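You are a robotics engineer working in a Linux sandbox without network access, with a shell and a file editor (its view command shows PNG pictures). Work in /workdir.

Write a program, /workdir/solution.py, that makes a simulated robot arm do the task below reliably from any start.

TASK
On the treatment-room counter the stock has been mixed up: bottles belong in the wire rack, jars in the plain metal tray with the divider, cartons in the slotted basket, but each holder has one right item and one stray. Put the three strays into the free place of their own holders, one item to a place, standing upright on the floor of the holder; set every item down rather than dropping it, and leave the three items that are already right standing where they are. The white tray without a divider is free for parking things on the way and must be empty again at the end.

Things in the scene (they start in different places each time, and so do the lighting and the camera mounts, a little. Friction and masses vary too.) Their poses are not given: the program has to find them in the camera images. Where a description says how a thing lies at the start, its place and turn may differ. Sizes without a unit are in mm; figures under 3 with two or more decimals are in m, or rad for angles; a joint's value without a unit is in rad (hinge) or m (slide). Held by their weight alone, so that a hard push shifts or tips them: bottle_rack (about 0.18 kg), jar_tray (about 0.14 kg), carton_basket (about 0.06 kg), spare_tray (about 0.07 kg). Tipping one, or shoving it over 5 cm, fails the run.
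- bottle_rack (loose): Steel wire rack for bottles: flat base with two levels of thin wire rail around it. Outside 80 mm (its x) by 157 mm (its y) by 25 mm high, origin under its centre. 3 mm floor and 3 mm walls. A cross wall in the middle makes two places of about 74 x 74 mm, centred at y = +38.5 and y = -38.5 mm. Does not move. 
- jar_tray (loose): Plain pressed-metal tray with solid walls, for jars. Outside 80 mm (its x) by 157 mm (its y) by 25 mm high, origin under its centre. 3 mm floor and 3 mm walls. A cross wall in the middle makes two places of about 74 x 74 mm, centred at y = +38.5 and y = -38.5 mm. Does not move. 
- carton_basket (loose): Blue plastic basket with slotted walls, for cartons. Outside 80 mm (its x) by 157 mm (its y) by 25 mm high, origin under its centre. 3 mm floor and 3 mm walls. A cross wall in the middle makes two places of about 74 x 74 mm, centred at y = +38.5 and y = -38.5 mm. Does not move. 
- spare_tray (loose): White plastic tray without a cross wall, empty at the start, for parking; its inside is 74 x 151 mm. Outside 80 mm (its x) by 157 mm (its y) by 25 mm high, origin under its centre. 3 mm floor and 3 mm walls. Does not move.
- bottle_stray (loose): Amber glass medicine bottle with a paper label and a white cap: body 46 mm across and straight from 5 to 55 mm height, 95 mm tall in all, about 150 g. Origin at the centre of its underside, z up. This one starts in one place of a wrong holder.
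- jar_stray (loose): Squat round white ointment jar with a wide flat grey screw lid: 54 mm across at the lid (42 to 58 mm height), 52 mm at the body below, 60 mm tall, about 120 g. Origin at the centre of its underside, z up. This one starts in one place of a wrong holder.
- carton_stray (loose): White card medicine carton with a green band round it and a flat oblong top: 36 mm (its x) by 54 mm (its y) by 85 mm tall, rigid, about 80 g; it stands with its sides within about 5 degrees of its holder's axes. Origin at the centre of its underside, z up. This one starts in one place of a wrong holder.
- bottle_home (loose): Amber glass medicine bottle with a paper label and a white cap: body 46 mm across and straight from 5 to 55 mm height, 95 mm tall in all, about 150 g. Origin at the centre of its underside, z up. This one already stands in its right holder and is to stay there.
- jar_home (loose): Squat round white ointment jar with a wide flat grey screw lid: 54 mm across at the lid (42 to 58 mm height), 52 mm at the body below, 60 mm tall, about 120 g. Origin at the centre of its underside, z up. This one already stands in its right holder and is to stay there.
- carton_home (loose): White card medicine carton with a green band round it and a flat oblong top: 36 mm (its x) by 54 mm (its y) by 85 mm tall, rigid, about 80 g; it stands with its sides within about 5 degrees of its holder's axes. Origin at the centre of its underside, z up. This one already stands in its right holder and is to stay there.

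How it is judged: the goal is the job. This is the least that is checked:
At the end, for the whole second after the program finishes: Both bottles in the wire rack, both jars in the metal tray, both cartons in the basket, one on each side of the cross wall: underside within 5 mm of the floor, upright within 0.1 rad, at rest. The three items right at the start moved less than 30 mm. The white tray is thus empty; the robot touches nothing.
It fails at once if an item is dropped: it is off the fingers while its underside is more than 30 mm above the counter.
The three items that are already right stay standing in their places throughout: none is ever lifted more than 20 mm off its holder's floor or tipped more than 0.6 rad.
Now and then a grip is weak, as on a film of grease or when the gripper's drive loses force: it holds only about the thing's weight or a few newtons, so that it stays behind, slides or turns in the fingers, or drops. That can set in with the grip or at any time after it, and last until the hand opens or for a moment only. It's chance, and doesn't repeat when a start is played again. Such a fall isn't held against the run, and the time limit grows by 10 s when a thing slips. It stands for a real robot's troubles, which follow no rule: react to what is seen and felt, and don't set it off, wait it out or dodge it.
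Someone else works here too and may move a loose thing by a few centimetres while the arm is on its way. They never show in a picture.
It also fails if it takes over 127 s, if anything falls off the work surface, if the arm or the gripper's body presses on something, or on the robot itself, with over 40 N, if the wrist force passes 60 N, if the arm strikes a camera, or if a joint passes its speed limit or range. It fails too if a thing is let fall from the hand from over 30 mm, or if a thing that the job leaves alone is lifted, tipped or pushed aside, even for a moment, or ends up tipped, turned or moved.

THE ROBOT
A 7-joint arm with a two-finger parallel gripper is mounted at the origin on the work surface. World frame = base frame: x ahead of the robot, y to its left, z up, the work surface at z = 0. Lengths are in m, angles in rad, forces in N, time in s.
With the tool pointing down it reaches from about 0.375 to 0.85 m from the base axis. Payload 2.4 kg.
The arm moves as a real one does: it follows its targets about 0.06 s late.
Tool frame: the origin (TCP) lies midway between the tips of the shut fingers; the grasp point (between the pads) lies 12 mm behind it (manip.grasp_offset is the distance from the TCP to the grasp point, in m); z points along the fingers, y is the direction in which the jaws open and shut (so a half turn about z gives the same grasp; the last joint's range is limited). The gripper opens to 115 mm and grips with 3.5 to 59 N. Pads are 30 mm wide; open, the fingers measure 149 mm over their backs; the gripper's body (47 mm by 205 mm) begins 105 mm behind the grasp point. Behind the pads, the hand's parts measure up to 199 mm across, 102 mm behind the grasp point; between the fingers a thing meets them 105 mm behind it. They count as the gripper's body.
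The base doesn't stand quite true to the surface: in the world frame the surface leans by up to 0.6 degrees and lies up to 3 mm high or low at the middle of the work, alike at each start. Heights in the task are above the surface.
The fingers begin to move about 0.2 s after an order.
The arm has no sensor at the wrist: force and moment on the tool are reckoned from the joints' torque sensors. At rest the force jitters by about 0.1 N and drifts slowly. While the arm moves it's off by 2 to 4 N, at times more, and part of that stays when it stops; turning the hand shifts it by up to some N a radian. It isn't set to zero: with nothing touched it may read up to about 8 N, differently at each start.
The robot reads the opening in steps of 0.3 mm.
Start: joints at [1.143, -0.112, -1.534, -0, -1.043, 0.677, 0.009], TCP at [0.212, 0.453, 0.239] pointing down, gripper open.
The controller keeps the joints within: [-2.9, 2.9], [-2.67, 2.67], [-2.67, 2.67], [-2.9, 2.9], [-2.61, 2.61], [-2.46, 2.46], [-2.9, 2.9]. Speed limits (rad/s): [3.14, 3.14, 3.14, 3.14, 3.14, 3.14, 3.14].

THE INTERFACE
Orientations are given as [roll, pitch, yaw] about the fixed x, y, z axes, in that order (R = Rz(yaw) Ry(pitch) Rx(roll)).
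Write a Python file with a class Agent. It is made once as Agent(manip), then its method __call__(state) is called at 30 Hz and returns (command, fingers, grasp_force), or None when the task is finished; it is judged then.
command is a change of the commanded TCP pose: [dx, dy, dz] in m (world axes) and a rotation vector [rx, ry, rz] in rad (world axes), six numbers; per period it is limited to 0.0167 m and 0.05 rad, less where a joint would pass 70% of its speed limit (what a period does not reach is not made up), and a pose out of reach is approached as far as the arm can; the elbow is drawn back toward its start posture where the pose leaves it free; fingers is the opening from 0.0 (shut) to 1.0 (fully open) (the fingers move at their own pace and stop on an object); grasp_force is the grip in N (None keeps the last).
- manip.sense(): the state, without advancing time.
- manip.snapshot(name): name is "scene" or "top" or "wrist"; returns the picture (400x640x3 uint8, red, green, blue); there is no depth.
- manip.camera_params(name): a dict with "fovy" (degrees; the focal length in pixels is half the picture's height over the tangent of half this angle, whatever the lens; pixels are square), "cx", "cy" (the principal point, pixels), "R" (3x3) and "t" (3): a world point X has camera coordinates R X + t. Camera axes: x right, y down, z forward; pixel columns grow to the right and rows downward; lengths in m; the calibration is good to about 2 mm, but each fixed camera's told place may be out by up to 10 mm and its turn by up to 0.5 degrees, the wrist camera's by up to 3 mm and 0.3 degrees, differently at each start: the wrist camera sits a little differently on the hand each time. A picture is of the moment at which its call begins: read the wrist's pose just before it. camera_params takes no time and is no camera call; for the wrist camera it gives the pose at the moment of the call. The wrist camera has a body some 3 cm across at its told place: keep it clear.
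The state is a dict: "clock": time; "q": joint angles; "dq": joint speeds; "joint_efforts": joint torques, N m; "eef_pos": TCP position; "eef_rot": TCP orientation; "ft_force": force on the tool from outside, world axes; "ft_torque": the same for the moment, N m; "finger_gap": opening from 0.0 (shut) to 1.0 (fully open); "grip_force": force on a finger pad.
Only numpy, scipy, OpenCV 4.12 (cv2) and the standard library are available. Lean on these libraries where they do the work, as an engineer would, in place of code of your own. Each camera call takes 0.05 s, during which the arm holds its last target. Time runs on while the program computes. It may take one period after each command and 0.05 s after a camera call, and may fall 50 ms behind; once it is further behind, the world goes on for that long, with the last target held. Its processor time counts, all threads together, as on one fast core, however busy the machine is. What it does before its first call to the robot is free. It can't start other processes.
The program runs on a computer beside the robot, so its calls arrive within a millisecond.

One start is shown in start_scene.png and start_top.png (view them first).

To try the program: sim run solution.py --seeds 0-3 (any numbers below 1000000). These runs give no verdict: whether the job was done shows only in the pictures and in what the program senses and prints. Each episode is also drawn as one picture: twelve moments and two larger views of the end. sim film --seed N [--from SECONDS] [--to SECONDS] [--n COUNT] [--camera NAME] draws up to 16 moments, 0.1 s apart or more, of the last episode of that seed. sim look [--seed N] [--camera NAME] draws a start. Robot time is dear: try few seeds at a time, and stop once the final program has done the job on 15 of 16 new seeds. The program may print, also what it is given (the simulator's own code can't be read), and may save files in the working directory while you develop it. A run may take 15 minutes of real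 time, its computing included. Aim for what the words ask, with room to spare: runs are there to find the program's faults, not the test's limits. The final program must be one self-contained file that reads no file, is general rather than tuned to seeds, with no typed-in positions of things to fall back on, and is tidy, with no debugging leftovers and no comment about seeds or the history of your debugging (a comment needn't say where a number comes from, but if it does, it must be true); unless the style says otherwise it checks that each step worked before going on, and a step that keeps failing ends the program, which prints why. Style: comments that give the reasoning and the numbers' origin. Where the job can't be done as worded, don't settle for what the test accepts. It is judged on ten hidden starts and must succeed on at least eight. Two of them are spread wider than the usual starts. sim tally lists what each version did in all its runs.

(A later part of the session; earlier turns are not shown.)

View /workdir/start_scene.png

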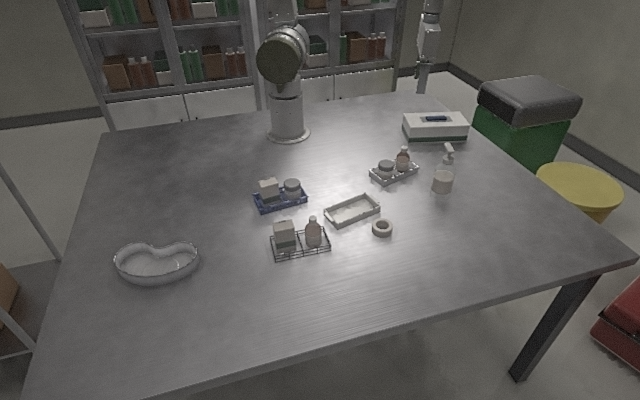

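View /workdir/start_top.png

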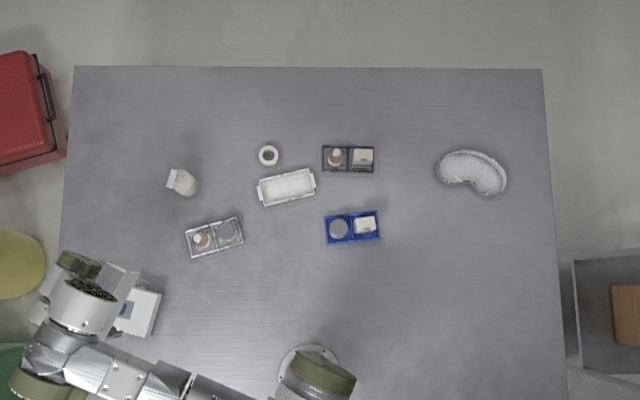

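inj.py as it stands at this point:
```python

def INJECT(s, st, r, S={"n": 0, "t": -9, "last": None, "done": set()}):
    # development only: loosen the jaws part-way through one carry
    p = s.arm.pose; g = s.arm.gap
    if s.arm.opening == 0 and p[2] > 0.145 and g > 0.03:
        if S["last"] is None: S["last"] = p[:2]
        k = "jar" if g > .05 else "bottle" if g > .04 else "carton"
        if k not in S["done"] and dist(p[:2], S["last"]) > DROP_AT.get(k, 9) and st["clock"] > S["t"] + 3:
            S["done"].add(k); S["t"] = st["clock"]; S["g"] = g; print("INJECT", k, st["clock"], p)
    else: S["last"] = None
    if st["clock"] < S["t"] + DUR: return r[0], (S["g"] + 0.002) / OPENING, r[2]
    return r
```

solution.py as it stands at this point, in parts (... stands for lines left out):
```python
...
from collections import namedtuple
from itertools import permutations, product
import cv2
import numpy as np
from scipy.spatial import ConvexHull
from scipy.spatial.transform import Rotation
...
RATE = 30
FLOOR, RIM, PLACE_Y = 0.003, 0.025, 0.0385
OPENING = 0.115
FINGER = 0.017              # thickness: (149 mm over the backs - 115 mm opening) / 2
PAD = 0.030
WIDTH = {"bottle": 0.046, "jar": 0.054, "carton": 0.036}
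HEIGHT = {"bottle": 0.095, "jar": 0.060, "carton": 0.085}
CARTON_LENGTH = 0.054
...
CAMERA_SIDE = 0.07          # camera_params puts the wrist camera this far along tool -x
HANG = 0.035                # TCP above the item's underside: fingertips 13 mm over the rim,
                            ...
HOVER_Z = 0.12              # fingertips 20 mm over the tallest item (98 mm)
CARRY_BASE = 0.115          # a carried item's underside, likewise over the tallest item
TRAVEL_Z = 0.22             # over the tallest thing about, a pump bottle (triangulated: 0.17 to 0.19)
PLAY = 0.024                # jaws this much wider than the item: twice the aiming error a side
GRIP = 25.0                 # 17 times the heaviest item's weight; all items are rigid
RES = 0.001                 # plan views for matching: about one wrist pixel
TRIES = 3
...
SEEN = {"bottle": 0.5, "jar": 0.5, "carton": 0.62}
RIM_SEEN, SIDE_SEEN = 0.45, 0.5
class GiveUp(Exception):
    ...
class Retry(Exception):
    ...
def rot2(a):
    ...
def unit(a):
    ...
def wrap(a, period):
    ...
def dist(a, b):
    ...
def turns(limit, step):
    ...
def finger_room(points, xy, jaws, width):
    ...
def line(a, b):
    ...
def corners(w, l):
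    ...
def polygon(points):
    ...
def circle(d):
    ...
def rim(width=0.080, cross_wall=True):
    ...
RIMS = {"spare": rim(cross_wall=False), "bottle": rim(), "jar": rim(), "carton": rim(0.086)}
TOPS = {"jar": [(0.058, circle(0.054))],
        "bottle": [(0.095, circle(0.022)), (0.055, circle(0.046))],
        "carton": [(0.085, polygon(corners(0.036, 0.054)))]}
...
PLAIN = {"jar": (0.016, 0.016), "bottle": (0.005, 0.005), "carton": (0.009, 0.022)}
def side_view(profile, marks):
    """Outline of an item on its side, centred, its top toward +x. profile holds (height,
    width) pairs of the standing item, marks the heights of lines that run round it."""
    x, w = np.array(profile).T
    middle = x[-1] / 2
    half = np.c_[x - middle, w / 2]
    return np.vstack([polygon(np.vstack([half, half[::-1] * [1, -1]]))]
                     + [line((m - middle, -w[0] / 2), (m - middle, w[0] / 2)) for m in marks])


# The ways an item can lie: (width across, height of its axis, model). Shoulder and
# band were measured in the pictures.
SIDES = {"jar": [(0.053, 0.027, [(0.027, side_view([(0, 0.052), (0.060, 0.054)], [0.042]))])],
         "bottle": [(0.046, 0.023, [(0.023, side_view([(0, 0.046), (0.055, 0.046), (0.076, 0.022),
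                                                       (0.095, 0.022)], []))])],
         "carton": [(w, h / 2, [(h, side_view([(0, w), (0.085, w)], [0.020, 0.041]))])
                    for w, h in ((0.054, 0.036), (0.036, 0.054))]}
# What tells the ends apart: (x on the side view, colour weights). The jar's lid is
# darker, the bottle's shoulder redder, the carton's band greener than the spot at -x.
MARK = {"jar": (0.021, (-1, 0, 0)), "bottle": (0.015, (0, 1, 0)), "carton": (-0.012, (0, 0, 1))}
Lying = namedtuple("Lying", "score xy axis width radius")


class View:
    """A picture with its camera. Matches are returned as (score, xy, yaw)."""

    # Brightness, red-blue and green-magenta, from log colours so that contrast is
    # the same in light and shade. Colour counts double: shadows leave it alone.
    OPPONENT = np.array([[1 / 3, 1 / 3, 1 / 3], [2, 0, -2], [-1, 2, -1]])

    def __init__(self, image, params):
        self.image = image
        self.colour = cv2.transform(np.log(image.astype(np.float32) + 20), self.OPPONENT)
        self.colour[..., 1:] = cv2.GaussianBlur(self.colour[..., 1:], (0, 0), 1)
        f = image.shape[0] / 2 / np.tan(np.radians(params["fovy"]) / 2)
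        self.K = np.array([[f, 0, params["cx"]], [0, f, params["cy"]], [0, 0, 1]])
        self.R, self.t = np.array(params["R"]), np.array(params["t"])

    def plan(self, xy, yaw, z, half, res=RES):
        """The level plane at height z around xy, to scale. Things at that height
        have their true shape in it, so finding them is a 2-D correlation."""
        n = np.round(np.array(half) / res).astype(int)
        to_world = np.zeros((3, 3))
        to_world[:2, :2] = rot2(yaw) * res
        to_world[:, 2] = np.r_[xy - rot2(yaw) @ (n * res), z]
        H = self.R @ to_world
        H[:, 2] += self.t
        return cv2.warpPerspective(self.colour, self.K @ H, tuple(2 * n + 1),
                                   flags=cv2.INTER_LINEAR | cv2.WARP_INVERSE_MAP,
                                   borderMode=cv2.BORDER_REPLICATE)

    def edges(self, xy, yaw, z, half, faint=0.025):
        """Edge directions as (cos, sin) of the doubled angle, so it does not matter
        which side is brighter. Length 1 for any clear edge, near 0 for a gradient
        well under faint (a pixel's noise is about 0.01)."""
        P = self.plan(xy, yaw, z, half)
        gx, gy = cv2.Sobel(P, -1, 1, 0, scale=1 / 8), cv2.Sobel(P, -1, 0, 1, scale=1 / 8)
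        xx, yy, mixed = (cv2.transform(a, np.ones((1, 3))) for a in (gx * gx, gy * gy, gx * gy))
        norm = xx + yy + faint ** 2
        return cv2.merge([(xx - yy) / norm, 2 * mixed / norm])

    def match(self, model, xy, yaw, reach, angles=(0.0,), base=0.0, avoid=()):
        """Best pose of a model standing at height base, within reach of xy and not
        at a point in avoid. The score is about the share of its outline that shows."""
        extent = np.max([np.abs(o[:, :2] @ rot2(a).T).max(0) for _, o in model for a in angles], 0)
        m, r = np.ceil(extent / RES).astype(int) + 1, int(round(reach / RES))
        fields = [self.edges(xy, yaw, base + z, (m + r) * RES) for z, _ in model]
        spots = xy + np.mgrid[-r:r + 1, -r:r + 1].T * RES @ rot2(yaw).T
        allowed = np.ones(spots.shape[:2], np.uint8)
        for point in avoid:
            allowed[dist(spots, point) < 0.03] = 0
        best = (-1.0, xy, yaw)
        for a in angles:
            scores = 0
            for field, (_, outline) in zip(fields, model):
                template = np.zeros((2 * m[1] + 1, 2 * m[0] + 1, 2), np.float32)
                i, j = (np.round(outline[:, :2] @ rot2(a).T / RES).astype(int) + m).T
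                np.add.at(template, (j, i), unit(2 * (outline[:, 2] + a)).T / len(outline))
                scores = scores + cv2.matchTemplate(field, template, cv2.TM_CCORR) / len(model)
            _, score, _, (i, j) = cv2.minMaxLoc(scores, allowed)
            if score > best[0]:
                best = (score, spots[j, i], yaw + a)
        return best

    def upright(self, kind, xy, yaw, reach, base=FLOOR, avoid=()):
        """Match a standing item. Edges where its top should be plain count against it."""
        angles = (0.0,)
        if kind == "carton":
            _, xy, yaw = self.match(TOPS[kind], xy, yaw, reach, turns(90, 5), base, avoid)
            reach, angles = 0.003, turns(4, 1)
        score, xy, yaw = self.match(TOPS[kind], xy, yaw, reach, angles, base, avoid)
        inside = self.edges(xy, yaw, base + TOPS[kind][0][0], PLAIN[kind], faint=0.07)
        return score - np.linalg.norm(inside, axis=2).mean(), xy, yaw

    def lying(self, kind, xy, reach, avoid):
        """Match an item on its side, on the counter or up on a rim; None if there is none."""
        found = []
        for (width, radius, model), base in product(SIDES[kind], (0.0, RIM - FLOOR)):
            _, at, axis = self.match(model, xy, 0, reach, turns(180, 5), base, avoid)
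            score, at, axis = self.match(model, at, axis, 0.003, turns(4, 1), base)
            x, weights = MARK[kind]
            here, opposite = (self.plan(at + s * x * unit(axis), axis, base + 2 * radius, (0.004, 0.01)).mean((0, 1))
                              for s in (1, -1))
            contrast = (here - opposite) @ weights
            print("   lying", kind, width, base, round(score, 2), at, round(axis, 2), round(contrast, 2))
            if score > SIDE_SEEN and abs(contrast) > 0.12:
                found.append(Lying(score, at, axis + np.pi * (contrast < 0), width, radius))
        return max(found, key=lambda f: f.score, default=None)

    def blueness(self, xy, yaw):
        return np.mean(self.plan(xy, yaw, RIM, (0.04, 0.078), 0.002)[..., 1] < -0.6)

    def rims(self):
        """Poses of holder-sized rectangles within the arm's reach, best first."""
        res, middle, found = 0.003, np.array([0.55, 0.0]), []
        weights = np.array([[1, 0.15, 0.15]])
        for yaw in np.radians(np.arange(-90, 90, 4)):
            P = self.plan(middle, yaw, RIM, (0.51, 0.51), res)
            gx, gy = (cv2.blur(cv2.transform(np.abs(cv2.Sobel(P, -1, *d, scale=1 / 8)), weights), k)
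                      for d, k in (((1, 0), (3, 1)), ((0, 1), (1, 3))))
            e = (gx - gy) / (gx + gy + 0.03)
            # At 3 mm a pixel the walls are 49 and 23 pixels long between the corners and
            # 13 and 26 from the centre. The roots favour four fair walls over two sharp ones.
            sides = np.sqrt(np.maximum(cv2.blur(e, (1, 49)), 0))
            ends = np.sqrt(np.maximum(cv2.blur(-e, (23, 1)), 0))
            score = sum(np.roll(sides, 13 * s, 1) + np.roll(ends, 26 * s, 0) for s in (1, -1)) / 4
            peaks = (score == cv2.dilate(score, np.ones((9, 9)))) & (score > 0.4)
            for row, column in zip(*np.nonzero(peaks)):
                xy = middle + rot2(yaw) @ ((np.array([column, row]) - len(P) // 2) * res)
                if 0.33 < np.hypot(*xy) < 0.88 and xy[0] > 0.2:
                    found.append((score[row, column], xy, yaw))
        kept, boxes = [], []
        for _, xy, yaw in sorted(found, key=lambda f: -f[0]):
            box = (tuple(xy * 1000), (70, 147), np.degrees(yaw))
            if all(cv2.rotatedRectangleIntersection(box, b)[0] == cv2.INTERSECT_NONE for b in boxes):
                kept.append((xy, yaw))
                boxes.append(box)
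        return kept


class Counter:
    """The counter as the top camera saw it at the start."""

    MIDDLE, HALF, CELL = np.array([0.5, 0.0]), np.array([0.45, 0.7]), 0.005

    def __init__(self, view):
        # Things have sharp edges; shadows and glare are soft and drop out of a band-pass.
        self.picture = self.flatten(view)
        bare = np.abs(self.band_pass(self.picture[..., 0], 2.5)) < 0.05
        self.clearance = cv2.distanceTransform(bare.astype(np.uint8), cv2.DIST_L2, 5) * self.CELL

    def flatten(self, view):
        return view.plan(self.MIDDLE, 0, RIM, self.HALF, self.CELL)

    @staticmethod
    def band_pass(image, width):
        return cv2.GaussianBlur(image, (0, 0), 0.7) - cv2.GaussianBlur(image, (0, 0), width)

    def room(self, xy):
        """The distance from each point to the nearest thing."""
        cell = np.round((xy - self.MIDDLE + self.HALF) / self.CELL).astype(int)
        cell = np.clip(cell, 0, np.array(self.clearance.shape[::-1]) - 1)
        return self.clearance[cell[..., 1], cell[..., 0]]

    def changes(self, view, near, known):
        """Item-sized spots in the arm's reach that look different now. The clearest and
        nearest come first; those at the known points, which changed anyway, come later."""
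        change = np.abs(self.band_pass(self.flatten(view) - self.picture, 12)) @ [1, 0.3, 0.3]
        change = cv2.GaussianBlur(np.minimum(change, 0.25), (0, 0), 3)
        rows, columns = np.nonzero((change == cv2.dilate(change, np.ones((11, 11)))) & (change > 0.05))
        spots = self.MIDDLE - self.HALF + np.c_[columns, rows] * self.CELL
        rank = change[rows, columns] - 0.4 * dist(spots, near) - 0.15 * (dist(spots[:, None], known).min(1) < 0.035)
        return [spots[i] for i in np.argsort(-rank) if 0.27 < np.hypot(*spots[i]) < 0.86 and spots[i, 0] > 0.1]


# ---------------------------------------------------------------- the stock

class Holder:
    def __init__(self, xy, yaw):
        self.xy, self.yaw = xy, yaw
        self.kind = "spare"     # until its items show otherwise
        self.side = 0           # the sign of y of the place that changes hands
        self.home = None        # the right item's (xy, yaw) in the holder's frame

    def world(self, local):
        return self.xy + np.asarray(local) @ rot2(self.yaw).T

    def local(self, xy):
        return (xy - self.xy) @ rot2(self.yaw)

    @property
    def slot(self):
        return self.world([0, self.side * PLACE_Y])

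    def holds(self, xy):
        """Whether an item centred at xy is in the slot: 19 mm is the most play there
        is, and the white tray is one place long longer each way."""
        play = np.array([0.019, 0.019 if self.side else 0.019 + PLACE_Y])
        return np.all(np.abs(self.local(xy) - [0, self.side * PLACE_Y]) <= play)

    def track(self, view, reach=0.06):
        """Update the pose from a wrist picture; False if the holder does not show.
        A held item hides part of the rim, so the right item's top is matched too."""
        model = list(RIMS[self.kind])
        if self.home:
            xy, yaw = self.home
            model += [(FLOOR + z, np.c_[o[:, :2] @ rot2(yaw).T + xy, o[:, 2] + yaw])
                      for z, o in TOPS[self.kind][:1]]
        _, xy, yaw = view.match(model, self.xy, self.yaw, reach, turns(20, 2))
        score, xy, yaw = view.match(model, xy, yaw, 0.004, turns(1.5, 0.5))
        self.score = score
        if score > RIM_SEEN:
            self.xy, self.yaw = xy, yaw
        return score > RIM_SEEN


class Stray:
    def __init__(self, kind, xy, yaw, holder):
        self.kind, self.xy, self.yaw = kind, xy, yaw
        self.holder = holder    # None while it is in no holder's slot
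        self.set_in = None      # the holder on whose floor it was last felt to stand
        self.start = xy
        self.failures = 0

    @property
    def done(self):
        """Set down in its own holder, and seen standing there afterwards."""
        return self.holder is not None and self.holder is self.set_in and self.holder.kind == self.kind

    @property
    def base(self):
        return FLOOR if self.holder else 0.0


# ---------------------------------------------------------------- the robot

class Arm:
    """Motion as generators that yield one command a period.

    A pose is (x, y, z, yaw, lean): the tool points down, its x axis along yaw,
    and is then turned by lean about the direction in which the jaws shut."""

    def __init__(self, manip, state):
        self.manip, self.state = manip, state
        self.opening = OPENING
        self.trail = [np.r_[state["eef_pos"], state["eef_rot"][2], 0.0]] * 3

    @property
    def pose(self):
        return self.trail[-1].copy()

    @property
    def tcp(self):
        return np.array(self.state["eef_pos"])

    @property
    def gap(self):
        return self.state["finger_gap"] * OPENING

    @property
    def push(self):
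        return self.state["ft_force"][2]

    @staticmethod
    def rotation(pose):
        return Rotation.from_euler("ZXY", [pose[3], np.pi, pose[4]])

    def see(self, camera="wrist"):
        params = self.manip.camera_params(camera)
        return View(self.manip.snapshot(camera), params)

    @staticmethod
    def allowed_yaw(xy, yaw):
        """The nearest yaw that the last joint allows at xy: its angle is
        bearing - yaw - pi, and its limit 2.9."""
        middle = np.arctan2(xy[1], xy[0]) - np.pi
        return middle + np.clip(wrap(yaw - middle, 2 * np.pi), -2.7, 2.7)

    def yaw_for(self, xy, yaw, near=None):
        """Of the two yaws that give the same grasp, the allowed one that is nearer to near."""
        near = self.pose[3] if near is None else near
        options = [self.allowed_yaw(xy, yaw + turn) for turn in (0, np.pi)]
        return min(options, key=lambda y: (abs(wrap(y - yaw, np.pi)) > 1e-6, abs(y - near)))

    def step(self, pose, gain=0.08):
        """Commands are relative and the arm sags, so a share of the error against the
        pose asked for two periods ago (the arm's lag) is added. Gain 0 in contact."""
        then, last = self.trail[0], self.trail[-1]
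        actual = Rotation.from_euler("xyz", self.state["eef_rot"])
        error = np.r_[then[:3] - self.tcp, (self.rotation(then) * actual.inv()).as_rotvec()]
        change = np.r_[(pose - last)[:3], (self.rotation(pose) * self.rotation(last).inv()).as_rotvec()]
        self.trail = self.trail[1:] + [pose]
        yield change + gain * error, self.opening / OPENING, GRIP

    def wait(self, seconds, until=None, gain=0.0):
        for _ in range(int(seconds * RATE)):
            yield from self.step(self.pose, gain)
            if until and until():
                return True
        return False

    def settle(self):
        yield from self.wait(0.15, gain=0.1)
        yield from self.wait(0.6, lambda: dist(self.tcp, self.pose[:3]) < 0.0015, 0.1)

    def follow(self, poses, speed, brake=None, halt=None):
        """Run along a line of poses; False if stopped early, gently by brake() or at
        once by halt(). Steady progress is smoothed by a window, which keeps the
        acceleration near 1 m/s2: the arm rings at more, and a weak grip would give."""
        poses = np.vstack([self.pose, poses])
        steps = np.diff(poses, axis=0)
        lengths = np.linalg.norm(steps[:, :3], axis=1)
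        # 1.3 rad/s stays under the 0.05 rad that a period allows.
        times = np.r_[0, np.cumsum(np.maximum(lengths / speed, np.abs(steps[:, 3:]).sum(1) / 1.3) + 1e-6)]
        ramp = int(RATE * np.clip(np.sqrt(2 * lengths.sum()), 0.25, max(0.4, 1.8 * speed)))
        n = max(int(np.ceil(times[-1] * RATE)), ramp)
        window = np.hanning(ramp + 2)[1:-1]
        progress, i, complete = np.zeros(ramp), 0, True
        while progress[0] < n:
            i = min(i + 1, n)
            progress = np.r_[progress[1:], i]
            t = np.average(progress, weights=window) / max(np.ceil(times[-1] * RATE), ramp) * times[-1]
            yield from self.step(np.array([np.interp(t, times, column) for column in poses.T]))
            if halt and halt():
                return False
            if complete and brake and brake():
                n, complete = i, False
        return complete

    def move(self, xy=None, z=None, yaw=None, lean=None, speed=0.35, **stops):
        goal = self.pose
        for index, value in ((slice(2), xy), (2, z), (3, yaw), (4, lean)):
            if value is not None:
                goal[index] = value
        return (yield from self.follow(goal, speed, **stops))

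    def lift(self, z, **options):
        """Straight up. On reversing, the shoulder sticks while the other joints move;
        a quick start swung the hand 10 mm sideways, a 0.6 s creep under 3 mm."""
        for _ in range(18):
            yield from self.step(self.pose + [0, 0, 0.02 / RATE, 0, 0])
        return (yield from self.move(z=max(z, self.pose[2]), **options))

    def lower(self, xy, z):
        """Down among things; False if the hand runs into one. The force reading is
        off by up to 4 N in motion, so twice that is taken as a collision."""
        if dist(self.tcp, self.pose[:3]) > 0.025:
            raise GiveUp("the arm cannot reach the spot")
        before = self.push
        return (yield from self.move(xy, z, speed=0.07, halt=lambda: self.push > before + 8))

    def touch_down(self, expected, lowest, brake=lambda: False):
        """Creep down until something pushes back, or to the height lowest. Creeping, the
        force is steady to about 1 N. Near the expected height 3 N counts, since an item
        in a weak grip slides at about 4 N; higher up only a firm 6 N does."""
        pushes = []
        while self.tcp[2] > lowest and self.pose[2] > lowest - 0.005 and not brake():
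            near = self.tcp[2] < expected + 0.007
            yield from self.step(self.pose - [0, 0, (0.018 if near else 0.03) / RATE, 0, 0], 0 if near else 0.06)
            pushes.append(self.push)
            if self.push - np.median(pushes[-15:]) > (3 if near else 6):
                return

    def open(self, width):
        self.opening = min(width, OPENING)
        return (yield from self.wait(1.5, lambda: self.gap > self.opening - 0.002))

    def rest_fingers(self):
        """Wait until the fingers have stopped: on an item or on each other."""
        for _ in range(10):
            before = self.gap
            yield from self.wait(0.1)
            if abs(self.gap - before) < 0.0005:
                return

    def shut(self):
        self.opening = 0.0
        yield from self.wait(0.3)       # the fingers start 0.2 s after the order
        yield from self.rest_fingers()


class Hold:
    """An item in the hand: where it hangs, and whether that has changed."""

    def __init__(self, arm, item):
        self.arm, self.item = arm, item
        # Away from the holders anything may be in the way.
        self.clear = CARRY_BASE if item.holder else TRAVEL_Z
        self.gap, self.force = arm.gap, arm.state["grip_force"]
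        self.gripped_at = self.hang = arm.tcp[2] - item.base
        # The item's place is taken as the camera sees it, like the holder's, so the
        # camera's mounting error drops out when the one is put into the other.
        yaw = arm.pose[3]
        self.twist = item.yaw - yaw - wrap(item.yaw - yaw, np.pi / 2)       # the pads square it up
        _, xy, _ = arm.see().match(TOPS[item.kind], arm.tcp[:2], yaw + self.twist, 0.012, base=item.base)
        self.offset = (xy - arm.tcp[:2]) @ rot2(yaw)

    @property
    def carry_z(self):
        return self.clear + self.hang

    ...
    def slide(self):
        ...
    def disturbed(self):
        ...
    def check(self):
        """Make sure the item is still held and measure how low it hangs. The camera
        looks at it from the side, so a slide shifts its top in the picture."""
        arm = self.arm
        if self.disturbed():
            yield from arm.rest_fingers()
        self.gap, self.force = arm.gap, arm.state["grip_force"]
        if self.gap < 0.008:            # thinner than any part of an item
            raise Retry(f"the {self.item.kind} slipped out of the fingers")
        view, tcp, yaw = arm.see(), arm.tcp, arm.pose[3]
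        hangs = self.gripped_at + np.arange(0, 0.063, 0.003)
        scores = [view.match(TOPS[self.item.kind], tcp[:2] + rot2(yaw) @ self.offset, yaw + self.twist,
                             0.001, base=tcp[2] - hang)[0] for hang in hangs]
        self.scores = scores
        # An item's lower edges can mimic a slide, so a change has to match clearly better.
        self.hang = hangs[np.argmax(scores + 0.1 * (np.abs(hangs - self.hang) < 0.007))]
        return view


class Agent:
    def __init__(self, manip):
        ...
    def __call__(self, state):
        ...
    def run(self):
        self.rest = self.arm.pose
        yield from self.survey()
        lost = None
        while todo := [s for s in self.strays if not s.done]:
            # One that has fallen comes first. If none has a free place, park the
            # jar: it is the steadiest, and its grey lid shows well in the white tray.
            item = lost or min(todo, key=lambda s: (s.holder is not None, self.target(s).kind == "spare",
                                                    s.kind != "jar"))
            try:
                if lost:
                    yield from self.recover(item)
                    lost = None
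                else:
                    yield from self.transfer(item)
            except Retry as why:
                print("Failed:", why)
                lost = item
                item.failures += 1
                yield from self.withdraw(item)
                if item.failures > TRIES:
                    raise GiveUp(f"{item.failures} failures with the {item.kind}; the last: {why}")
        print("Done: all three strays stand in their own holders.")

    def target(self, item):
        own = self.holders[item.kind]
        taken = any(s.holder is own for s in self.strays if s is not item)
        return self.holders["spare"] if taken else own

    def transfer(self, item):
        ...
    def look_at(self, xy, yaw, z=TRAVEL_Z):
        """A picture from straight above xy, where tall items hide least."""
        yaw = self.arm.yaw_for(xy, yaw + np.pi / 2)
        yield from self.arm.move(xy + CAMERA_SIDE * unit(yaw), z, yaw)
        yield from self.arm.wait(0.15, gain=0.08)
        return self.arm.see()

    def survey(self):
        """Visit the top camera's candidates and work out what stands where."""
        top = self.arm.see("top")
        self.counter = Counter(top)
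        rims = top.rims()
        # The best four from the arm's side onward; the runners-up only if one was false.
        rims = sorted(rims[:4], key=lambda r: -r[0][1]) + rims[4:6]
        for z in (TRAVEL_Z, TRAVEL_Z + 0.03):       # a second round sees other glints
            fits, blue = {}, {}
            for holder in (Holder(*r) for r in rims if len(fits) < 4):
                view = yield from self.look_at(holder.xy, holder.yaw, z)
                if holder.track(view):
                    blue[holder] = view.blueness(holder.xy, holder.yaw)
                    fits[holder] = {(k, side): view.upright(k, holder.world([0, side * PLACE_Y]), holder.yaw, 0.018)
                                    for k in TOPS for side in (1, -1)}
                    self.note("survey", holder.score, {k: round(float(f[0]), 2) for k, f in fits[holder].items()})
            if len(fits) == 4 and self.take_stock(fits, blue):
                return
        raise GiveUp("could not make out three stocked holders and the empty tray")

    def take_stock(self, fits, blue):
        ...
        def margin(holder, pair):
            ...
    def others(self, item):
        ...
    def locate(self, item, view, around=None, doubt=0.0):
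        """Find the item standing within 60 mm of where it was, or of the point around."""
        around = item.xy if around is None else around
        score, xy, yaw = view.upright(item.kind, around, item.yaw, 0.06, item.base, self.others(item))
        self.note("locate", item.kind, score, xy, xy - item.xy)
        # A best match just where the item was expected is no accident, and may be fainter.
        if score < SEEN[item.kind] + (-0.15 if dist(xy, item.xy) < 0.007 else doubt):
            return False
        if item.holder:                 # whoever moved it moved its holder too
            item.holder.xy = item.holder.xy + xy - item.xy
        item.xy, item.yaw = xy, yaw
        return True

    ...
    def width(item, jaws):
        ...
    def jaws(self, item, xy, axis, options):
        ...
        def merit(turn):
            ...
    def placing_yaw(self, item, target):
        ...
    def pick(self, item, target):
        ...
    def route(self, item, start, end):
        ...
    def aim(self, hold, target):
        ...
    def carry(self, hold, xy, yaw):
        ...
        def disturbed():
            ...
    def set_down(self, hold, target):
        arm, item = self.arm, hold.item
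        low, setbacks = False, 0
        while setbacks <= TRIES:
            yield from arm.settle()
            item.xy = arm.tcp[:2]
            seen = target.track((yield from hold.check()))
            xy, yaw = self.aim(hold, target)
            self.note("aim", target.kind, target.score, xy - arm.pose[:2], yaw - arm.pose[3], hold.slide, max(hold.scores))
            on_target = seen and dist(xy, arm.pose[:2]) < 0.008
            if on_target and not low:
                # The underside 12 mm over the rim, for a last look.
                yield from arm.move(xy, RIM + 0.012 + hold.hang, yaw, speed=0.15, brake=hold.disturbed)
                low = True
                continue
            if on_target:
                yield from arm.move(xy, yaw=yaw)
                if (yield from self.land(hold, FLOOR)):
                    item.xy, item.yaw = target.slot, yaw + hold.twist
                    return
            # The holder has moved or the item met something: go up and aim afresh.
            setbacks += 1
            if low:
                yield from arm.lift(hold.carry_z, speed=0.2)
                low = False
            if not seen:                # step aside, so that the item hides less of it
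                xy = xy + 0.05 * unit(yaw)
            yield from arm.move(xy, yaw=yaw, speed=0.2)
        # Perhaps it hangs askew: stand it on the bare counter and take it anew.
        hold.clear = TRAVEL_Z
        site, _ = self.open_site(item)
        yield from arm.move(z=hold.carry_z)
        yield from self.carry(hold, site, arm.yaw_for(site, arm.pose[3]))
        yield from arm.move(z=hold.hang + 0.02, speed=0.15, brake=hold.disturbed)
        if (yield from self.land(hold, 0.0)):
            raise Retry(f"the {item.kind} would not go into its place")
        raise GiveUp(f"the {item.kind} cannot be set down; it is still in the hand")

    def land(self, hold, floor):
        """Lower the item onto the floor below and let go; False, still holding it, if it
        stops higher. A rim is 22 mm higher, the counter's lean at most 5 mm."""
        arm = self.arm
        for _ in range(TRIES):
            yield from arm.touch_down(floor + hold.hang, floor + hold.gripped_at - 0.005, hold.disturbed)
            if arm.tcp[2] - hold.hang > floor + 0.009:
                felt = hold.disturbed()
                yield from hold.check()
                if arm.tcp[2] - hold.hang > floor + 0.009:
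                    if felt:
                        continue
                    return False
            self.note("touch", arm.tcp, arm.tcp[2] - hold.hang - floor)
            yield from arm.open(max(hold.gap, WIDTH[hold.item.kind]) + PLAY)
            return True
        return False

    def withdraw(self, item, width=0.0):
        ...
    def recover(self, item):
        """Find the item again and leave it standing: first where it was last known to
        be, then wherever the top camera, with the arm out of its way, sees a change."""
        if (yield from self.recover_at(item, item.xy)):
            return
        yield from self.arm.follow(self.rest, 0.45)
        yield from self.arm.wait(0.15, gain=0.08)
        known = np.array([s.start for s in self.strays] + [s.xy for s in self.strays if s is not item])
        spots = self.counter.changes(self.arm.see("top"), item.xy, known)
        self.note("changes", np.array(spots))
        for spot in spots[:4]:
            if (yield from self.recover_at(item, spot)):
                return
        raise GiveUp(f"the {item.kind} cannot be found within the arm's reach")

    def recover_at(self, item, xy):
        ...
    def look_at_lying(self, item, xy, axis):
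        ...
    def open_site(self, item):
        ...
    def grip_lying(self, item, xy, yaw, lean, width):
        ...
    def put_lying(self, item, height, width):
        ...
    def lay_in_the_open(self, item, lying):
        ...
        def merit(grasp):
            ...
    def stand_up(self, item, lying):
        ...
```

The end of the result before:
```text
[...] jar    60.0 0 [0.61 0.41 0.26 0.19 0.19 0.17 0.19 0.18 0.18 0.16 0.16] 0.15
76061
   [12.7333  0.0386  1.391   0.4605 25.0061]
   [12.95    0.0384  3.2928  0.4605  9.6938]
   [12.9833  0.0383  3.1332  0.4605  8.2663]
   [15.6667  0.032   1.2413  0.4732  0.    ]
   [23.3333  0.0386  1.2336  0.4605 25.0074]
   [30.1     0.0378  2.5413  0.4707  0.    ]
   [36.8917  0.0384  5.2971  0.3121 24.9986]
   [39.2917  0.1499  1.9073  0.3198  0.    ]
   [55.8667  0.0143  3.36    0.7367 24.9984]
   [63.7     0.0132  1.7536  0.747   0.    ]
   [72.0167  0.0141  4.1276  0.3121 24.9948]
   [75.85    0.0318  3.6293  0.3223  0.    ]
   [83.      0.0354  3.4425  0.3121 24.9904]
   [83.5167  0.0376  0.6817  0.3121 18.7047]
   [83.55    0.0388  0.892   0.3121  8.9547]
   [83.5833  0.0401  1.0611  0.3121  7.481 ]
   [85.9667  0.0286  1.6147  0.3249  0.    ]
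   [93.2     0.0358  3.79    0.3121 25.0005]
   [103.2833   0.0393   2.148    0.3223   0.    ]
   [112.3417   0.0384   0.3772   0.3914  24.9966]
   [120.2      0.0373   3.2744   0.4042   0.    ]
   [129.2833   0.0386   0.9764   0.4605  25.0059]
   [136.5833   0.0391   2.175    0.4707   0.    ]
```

```bash
cd /workdir; python3 - <<'E'
s=open('solution.py').read()
def rep(a,b):
    global s
    assert s.count(a)==1,(s.count(a),a); s=s.replace(a,b)
a=s.index('        _, xy, _ = arm.see().match(TOPS[item.kind], arm.tcp'); b=s.index('    @property\n    def carry_z')
s=s[:a]+'''        view = arm.see()
        _, xy, _ = view.match(TOPS[item.kind], arm.tcp[:2], yaw + self.twist, 0.012, base=item.base)
        self.offset = (xy - arm.tcp[:2]) @ rot2(yaw)
        self.reference = self.top(view, self.hang)
        if item.kind != "carton":       # the corners around a round top are background
            n = len(self.reference) // 2
            self.reference[np.hypot(*np.mgrid[-n:n + 1, -n:n + 1]) > n] = 0

    def top(self, view, hang):
        """The edges in and around the item's top, supposing that it hangs this low."""
        tcp, yaw = self.arm.tcp, self.arm.pose[3]
        height, outline = TOPS[self.item.kind][0]
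        return view.edges(tcp[:2] + rot2(yaw) @ self.offset, yaw + self.twist, tcp[2] - hang + height,
                          np.abs(outline[:, :2]).max(0) + 0.002)

'''+s[b:]
a=s.index('        view, tcp, yaw = arm.see()'); b=s.index('class Agent')
s=s[:a]+'''        view, hangs = arm.see(), self.gripped_at + np.arange(0, 0.063, 0.003)
        scores = np.array([np.sum(self.reference * self.top(view, h)) for h in hangs]) / np.sum(self.reference ** 2)
        self.scores = scores
        # Shadows wander over the top, so a change has to match clearly better than none.
        self.hang = hangs[np.argmax(scores + 0.06 * (hangs == self.hang))]
        return view


'''+s[b:]
rep('''            yield from arm.touch_down(floor + hold.hang, floor + hold.gripped_at - 0.005, hold.disturbed)''',
'''            # In a weak grip the fingers slide down the item and the floor may not be felt.
            lowest = floor + max(hold.gripped_at - 0.005, hold.hang - 0.012)
            yield from arm.touch_down(floor + hold.hang, lowest, hold.disturbed)''')
rep('''        score, xy, yaw = view.upright(item.kind, around, item.yaw, 0.06, item.base, self.others(item))
''','''        own = self.holders[item.kind]
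        score, xy, yaw = view.upright(item.kind, around, item.yaw, 0.06, item.base, avoid=[own.world(own.home[0])])
''')
rep('''"""Find the item standing within 60 mm of where it was, or of the point around."""''','''"""Find the item, not its twin, standing within 60 mm of where it was or of the
        point around. doubt raises the score that is asked for."""''')
a=s.index('        top = self.arm.see("top")'); b=s.index('            fits, blue = {}, {}')
s=s[:a]+'''        for z in (TRAVEL_Z, TRAVEL_Z + 0.03):       # a second round sees other glints
            top = yield from self.overview()
            self.counter = Counter(top)
            rims = top.rims()
            # The best four from the arm's side onward; the runners-up only if one was false.
            rims = sorted(rims[:4], key=lambda r: -r[0][1]) + rims[4:6]
'''+s[b:]
rep('''    def survey(self):''','''    def overview(self):
        """The top camera's picture, with the arm out of the way where it started."""
        yield from self.arm.follow(self.rest, 0.45)
        yield from self.arm.wait(0.15, gain=0.08)
        return self.arm.see("top")

    def survey(self):''')
rep('''        yield from self.arm.follow(self.rest, 0.45)
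        yield from self.arm.wait(0.15, gain=0.08)
        known''','''        top = yield from self.overview()
        known''')
rep('self.counter.changes(self.arm.see("top"),','self.counter.changes(top,')
rep('''        print("Done: all three strays stand in their own holders.")
''','''        print("Done: all three strays stand in their own holders.")
        if self.arm.state["clock"] < TIME_LIMIT - 10:
            yield from self.arm.follow(self.rest, 0.45)
''')
rep('RATE = 30\n','RATE, TIME_LIMIT = 30, 127\n')
rep('''        # 1.3 rad/s stays under''','''        # 1.4 rad/s stays under''')
rep('.sum(1) / 1.3)','.sum(1) / 1.4)')
rep('yaw, speed=0.15, brake=hold.disturbed)\n                low','yaw, speed=0.18, brake=hold.disturbed)\n                low')
open('src.py','w').write(s)
E
cat > strip.py <<'E'
keep=[l for l in open('src.py') if not any(k in l for k in ('self.note(','self.scores = ','self.score = ','print("   lying'))]
open('solution.py','w').writelines(keep)
E
python3 strip.py
cat > fake.py <<'E'

_rng = np.random.default_rng(SEED)
_pick = Agent.pick
def _p(s, item, target):
    if item.holder:
        d = 0.045 * unit(_rng.uniform(0, 6.28)); item.xy = item.xy + d; item.holder.xy = item.holder.xy + d; print("FAKE item", d)
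    hold = yield from _pick(s, item, target)
    a = _rng.uniform(0, 6.28); d = 0.045 * unit(a); target.xy = target.xy + d; t = _rng.uniform(-.2, .2); target.yaw += t; print("FAKE target", d, t)
    return hold
Agent.pick = _p
E
for k in 1 2; do (cat src.py; echo "SEED=$k"; cat fake.py devtail.py) > d$k.py; done
(cat src.py inj.py; echo 'DROP_AT={"carton":.06,"bottle":.06,"jar":.06}; DUR=.05'; cat devtail.py) | sed 's/S\["g"\] + 0.002/S["g"] + 0.001/' > d3.py
sim run d1.py --seeds 12 > o1.txt; sim run d2.py --seeds 13 > o2.txt; sim run d3.py --seeds 14 > o3.txt; cat o1.txt o2.txt o3.txt | grep -v "survey"
```

```text
seed 12: ran (74.73 s, 3.02 s of it while the program computed)
  peaks (forces smoothed over 0.04 s; joint_speed as a share of its limit): {'wrist_N': 12.16, 'joint_speed': 0.55}
  printed:
    id 54421
    FAKE item [-0.0449 -0.0033]
    9.0 locate jar 0.8597 [0.5467 0.0912] [0.0446 0.0005]
    10.1 locate jar 0.8212 [0.546  0.0924] [-0.0007  0.0012]
    12.5 hold 0.053 [ 0.001 -0.003] 0.0356 0.8596
    14.0 lifted 0.0 [0.78 0.6  0.5  0.42 0.39 0.36 0.35 0.34 0.33 0.36]
    FAKE target [ 0.0428 -0.0139] -0.14233615491214652
    15.9 aim spare 0.4924 [-0.0421  0.0117] 0.1396 0.0 0.6719
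    16.6 aim spare 0.5746 [-0.0008  0.0018] -0.0175 0.0 0.6613
    17.7 aim spare 0.6866 [0. 0.] 0.0 0.0 0.5973
    19.6 touch [ 0.4329 -0.0924  0.0382] -0.0004
    21.9 locate jar 0.702 [ 0.4305 -0.0944] [0. 0.]
    FAKE item [ 0.0426 -0.0144]
    23.8 locate carton 0.8924 [0.6774 0.1626] [-0.0436  0.0138]
    24.9 locate carton 0.8276 [0.6784 0.1625] [ 0.001  -0.0001]
    27.4 hold 0.0359 [-0.    -0.003] 0.0353 0.7736
    28.9 lifted 0.0 [0.95 0.61 0.48 0.34 0.28 0.23 0.19 0.13 0.15 0.12]
    FAKE target [-0.017   0.0417] -0.030669420410969733
    30.8 aim carton 0.7285 [ 0.0202 -0.0405] 0.0262 0.0 0.9179
    31.7 aim carton 0.7807 [-0.001   0.0003] -0.0 0.0 0.9207
    32.9 aim carton 0.7039 [0.0003 0.001 ] 0.0 0.0 0.9196
    34.9 touch [0.5468 0.0959 0.0384] 0.0001
    37.2 locate carton 0.8956 [0.5445 0.0958] [0.0012 0.0007]
    FAKE item [ 0.021  -0.0398]
    40.2 locate bottle 0.7478 [ 0.6011 -0.1573] [-0.0154  0.0395]
    41.3 locate bottle 0.7856 [ 0.6011 -0.1573] [0. 0.]
    43.7 hold 0.0453 [ 0.003 -0.002] 0.0354 0.6393
    45.2 lifted 0.0 [0.78 0.47 0.3  0.3  0.3  0.27 0.25 0.19 0.13 0.07]
    FAKE target [-0.0378  0.0244] 0.019837475069223787
    47.7 aim bottle 0.6619 [ 0.045  -0.0278] 0.5149 0.0 0.6893
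    48.7 aim bottle 0.8053 [0.0005 0.0009] -0.0087 0.0 0.6949
    49.9 aim bottle 0.7378 [-0.0013  0.0003] 0.0087 0.0 0.7244
    51.8 touch [0.6826 0.1637 0.0393] 0.0009
    54.1 locate bottle 0.8855 [0.6863 0.1655] [0. 0.]
    FAKE item [0.0443 0.0077]
    57.7 locate jar 0.7135 [ 0.4301 -0.0943] [-0.0447 -0.0077]
    58.8 locate jar 0.7542 [ 0.431  -0.0939] [0.0009 0.0004]
    61.2 hold 0.053 [0.001 0.001] 0.0354 0.6739
    62.8 lifted 0.0 [0.81 0.64 0.53 0.45 0.4  0.36 0.34 0.31 0.31 0.28]
    FAKE target [ 0.0009 -0.045 ] 0.015257325287711287
    64.4 aim jar 0.6569 [-0.008   0.0457] -0.0175 0.0 0.7656
    65.3 aim jar 0.6121 [0.0013 0.    ] 0.0087 0.0 0.7418
    66.5 aim jar 0.5672 [-0.0003 -0.0001] -0.0087 0.0 0.7463
    68.6 touch [ 0.5936 -0.155   0.0377] -0.0007
    70.9 locate jar 0.6302 [ 0.5877 -0.1579] [-0.0069 -0.0032]
    Done: all three strays stand in their own holders.
seed 12 drawn, picture: /workdir/pics/film_20_12.png
1 run
seed 13: ran (83.61 s, 3.08 s of it while the program computed)
  peaks (forces smoothed over 0.04 s; joint_speed as a share of its limit): {'wrist_N': 11.26, 'joint_speed': 0.58}
  printed:
    id 52853
    FAKE item [-0.0032  0.0449]
    9.1 locate jar 0.7999 [ 0.4993 -0.1702] [ 0.002  -0.0443]
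    10.2 locate jar 0.8392 [ 0.5008 -0.1718] [ 0.0015 -0.0016]
    12.6 hold 0.053 [ 0.001 -0.001] 0.0357 0.8483
    14.1 lifted 0.0 [0.77 0.61 0.51 0.41 0.39 0.37 0.35 0.32 0.3  0.28]
    FAKE target [-0.0135  0.0429] 0.12569029623771216
    15.6 aim spare 0.5374 [ 0.0143 -0.0458] -0.1396 0.0 0.6229
    16.6 aim spare 0.5938 [0.    0.002] 0.0175 0.0 0.6594
    17.6 aim spare 0.747 [-0.001 -0.001] -0.0087 0.0 0.6227
    19.5 touch [ 0.6818 -0.1741  0.0381] -0.0005
    21.8 locate jar 0.8137 [ 0.6828 -0.1744] [ 0.001 -0.001]
    FAKE item [0.0377 0.0246]
    23.9 locate carton 0.7784 [0.4443 0.1977] [-0.0364 -0.0259]
    25.1 locate carton 0.7143 [0.4433 0.1978] [-0.001   0.0001]
    27.5 hold 0.0359 [ 0.001 -0.001] 0.0353 0.8831
    29.1 lifted 0.0 [0.92 0.6  0.45 0.36 0.3  0.26 0.22 0.13 0.14 0.15]
    FAKE target [-0.0364 -0.0264] 0.09142421072471785
    31.6 aim carton 0.7327 [0.0321 0.0288] -0.0873 0.0 0.8296
    32.5 aim carton 0.662 [-0.0006  0.0002] -0.0175 0.0 0.8242
    33.6 aim carton 0.6069 [ 0.0002 -0.0002] 0.0087 0.0 0.8219
    35.6 touch [ 0.4955 -0.1703  0.0368] -0.0015
    38.0 locate carton 0.9154 [ 0.495  -0.1708] [0.0003 0.0009]
    FAKE item [0.0171 0.0416]
    40.8 locate bottle 0.8746 [0.5572 0.1888] [-0.0166 -0.042 ]
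    41.8 locate bottle 0.6265 [0.5572 0.1888] [0. 0.]
    44.3 hold 0.045 [ 0.002 -0.001] 0.0356 0.4339
    45.8 lifted 0.0 [0.86 0.62 0.27 0.25 0.31 0.41 0.46 0.36 0.15 0.05]
    FAKE target [0.0423 0.0153] -0.09001225283758477
    46.7 aim bottle 0.7884 [-0.0444 -0.013 ] 0.096 0.0 0.9135
    47.7 aim bottle 0.8168 [-0.0013  0.0002] 0.0087 0.0 0.891
    48.8 aim bottle 0.6771 [ 0.001  -0.0002] 0.0 0.0 0.8627
    50.8 touch [0.4406 0.1962 0.0389] 0.0003
    53.1 locate bottle 0.8457 [0.442  0.1979] [ 0.001  -0.0002]
    FAKE item [-0.0248 -0.0375]
    55.3 locate jar 0.8465 [ 0.6815 -0.1743] [0.0235 0.0377]
    56.4 locate jar 0.8041 [ 0.6825 -0.1743] [ 0.001 -0.   ]
    58.8 hold 0.053 [-0.001  0.001] 0.0354 0.6783
    60.0 lifted 0.018 [0.42 0.43 0.46 0.48 0.54 0.6  0.65 0.62 0.54 0.48]
    60.8 touch [ 0.6826 -0.1746  0.044 ] -0.0124
    Failed: the jar slid in the fingers and was put back
    64.0 locate jar 0.8538 [ 0.6825 -0.1743] [0. 0.]
    FAKE item [-0.0416 -0.0171]
    65.6 locate jar 0.7874 [ 0.6811 -0.1749] [0.0402 0.0164]
    66.7 locate jar 0.8067 [ 0.6821 -0.1739] [0.001 0.001]
    69.1 hold 0.053 [ 0.002 -0.003] 0.0353 0.676
    70.7 lifted 0.0 [0.8  0.64 0.54 0.44 0.36 0.32 0.31 0.31 0.28 0.28]
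    FAKE target [0.0265 0.0364] -0.026947683678085144
    73.2 aim jar 0.6028 [-0.0276 -0.0367] 0.0436 0.0 0.7808
    74.2 aim jar 0.6095 [ 0.0018 -0.0005] -0.0175 0.0 0.7578
    75.4 aim jar 0.567 [-0.0002  0.001 ] 0.0 0.0 0.7493
    77.3 touch [0.5601 0.1854 0.0399] 0.0016
    79.6 locate jar 0.7103 [0.56   0.1835] [-0.0015 -0.0024]
    Done: all three strays stand in their own holders.
seed 13 drawn, picture: /workdir/pics/film_21_13.png
1 run
seed 14: ran (75.52 s, 2.58 s of it while the program computed)
  peaks (forces smoothed over 0.04 s; joint_speed as a share of its limit): {'wrist_N': 14.18, 'joint_speed': 0.49}
  printed:
    id 20089
    10.3 locate jar 0.8546 [0.606  0.1047] [-0.0003  0.002 ]
    11.3 locate jar 0.8373 [0.6063 0.1027] [ 0.0003 -0.002 ]
    13.7 hold 0.0532 [0.    0.001] 0.0356 0.8113
    15.3 lifted 0.0 [0.67 0.54 0.43 0.35 0.3  0.28 0.28 0.26 0.24 0.22]
    INJECT jar 15.7583 [ 0.6447  0.0486  0.1506 -1.4281  0.    ]
    16.4 disturbed 0.0 0.0532 25.0004
    18.0 aim spare 0.4806 [ 0.001 -0.001] -0.0 0.0 0.4534
    19.1 aim spare 0.6645 [0. 0.] 0.0 0.0 0.418
    21.1 touch [ 0.6552 -0.2004  0.0373] -0.0012
    23.4 locate jar 0.7016 [ 0.653  -0.1995] [-0.003  -0.0001]
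    25.0 locate carton 0.9292 [ 0.3931 -0.1602] [0. 0.]
    26.0 locate carton 0.6909 [ 0.3941 -0.1601] [0.001  0.0002]
    28.5 hold 0.0359 [ 0.001 -0.001] 0.0354 0.7747
    30.1 lifted 0.0 [0.87 0.57 0.41 0.35 0.28 0.23 0.2  0.16 0.12 0.12]
    INJECT carton 30.55 [ 0.4505 -0.1271  0.1504 -1.4137  0.    ]
    31.2 disturbed 0.021 0.0359 25.0
    33.4 aim carton 0.724 [0.001  0.0002] -0.0 0.021 0.5733
    34.6 aim carton 0.653 [0.0023 0.0004] 0.0349 0.021 0.5745
    36.6 touch [0.6025 0.1031 0.0584] -0.001
    38.9 locate carton 0.9265 [0.6008 0.1019] [-0.0008 -0.0012]
    42.4 locate bottle 0.8277 [0.4464 0.1552] [0.0044 0.0008]
    43.5 locate bottle 0.6347 [0.4467 0.1562] [0.0003 0.001 ]
    45.9 hold 0.0453 [ 0.002 -0.002] 0.0353 0.6273
    47.4 lifted 0.0 [0.81 0.53 0.32 0.28 0.35 0.36 0.33 0.29 0.26 0.19]
    INJECT bottle 47.9167 [ 0.3876  0.1289  0.1503 -4.9219  0.    ]
    48.5 disturbed 0.0 0.0453 24.9989
    50.6 aim bottle 0.7718 [0.0019 0.0046] 0.0 0.0 0.604
    51.8 aim bottle 0.7193 [0. 0.] 0.0 0.0 0.6101
    53.8 touch [ 0.3898 -0.1585  0.0378] -0.0005
    56.1 locate bottle 0.8408 [ 0.3924 -0.1574] [ 0.0015 -0.0017]
    57.8 locate jar 0.6409 [ 0.6589 -0.1963] [0.0059 0.0032]
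    58.8 locate jar 0.6486 [ 0.6569 -0.1964] [-0.002  -0.0001]
    61.2 hold 0.0532 [ 0.002 -0.002] 0.0354 0.6727
    62.8 lifted 0.0 [0.7  0.53 0.38 0.3  0.28 0.24 0.21 0.19 0.16 0.14]
    65.8 aim jar 0.6019 [ 0.0015 -0.0005] -0.0175 0.0 0.5793
    67.0 aim jar 0.5531 [0.0016 0.0006] -0.0087 0.0 0.607
    68.8 touch [0.4463 0.1522 0.0402] 0.0018
    71.1 locate jar 0.672 [0.449  0.1523] [ 0.0019 -0.0006]
    Done: all three strays stand in their own holders.
seed 14 drawn, picture: /workdir/pics/film_22_14.png
1 run
```

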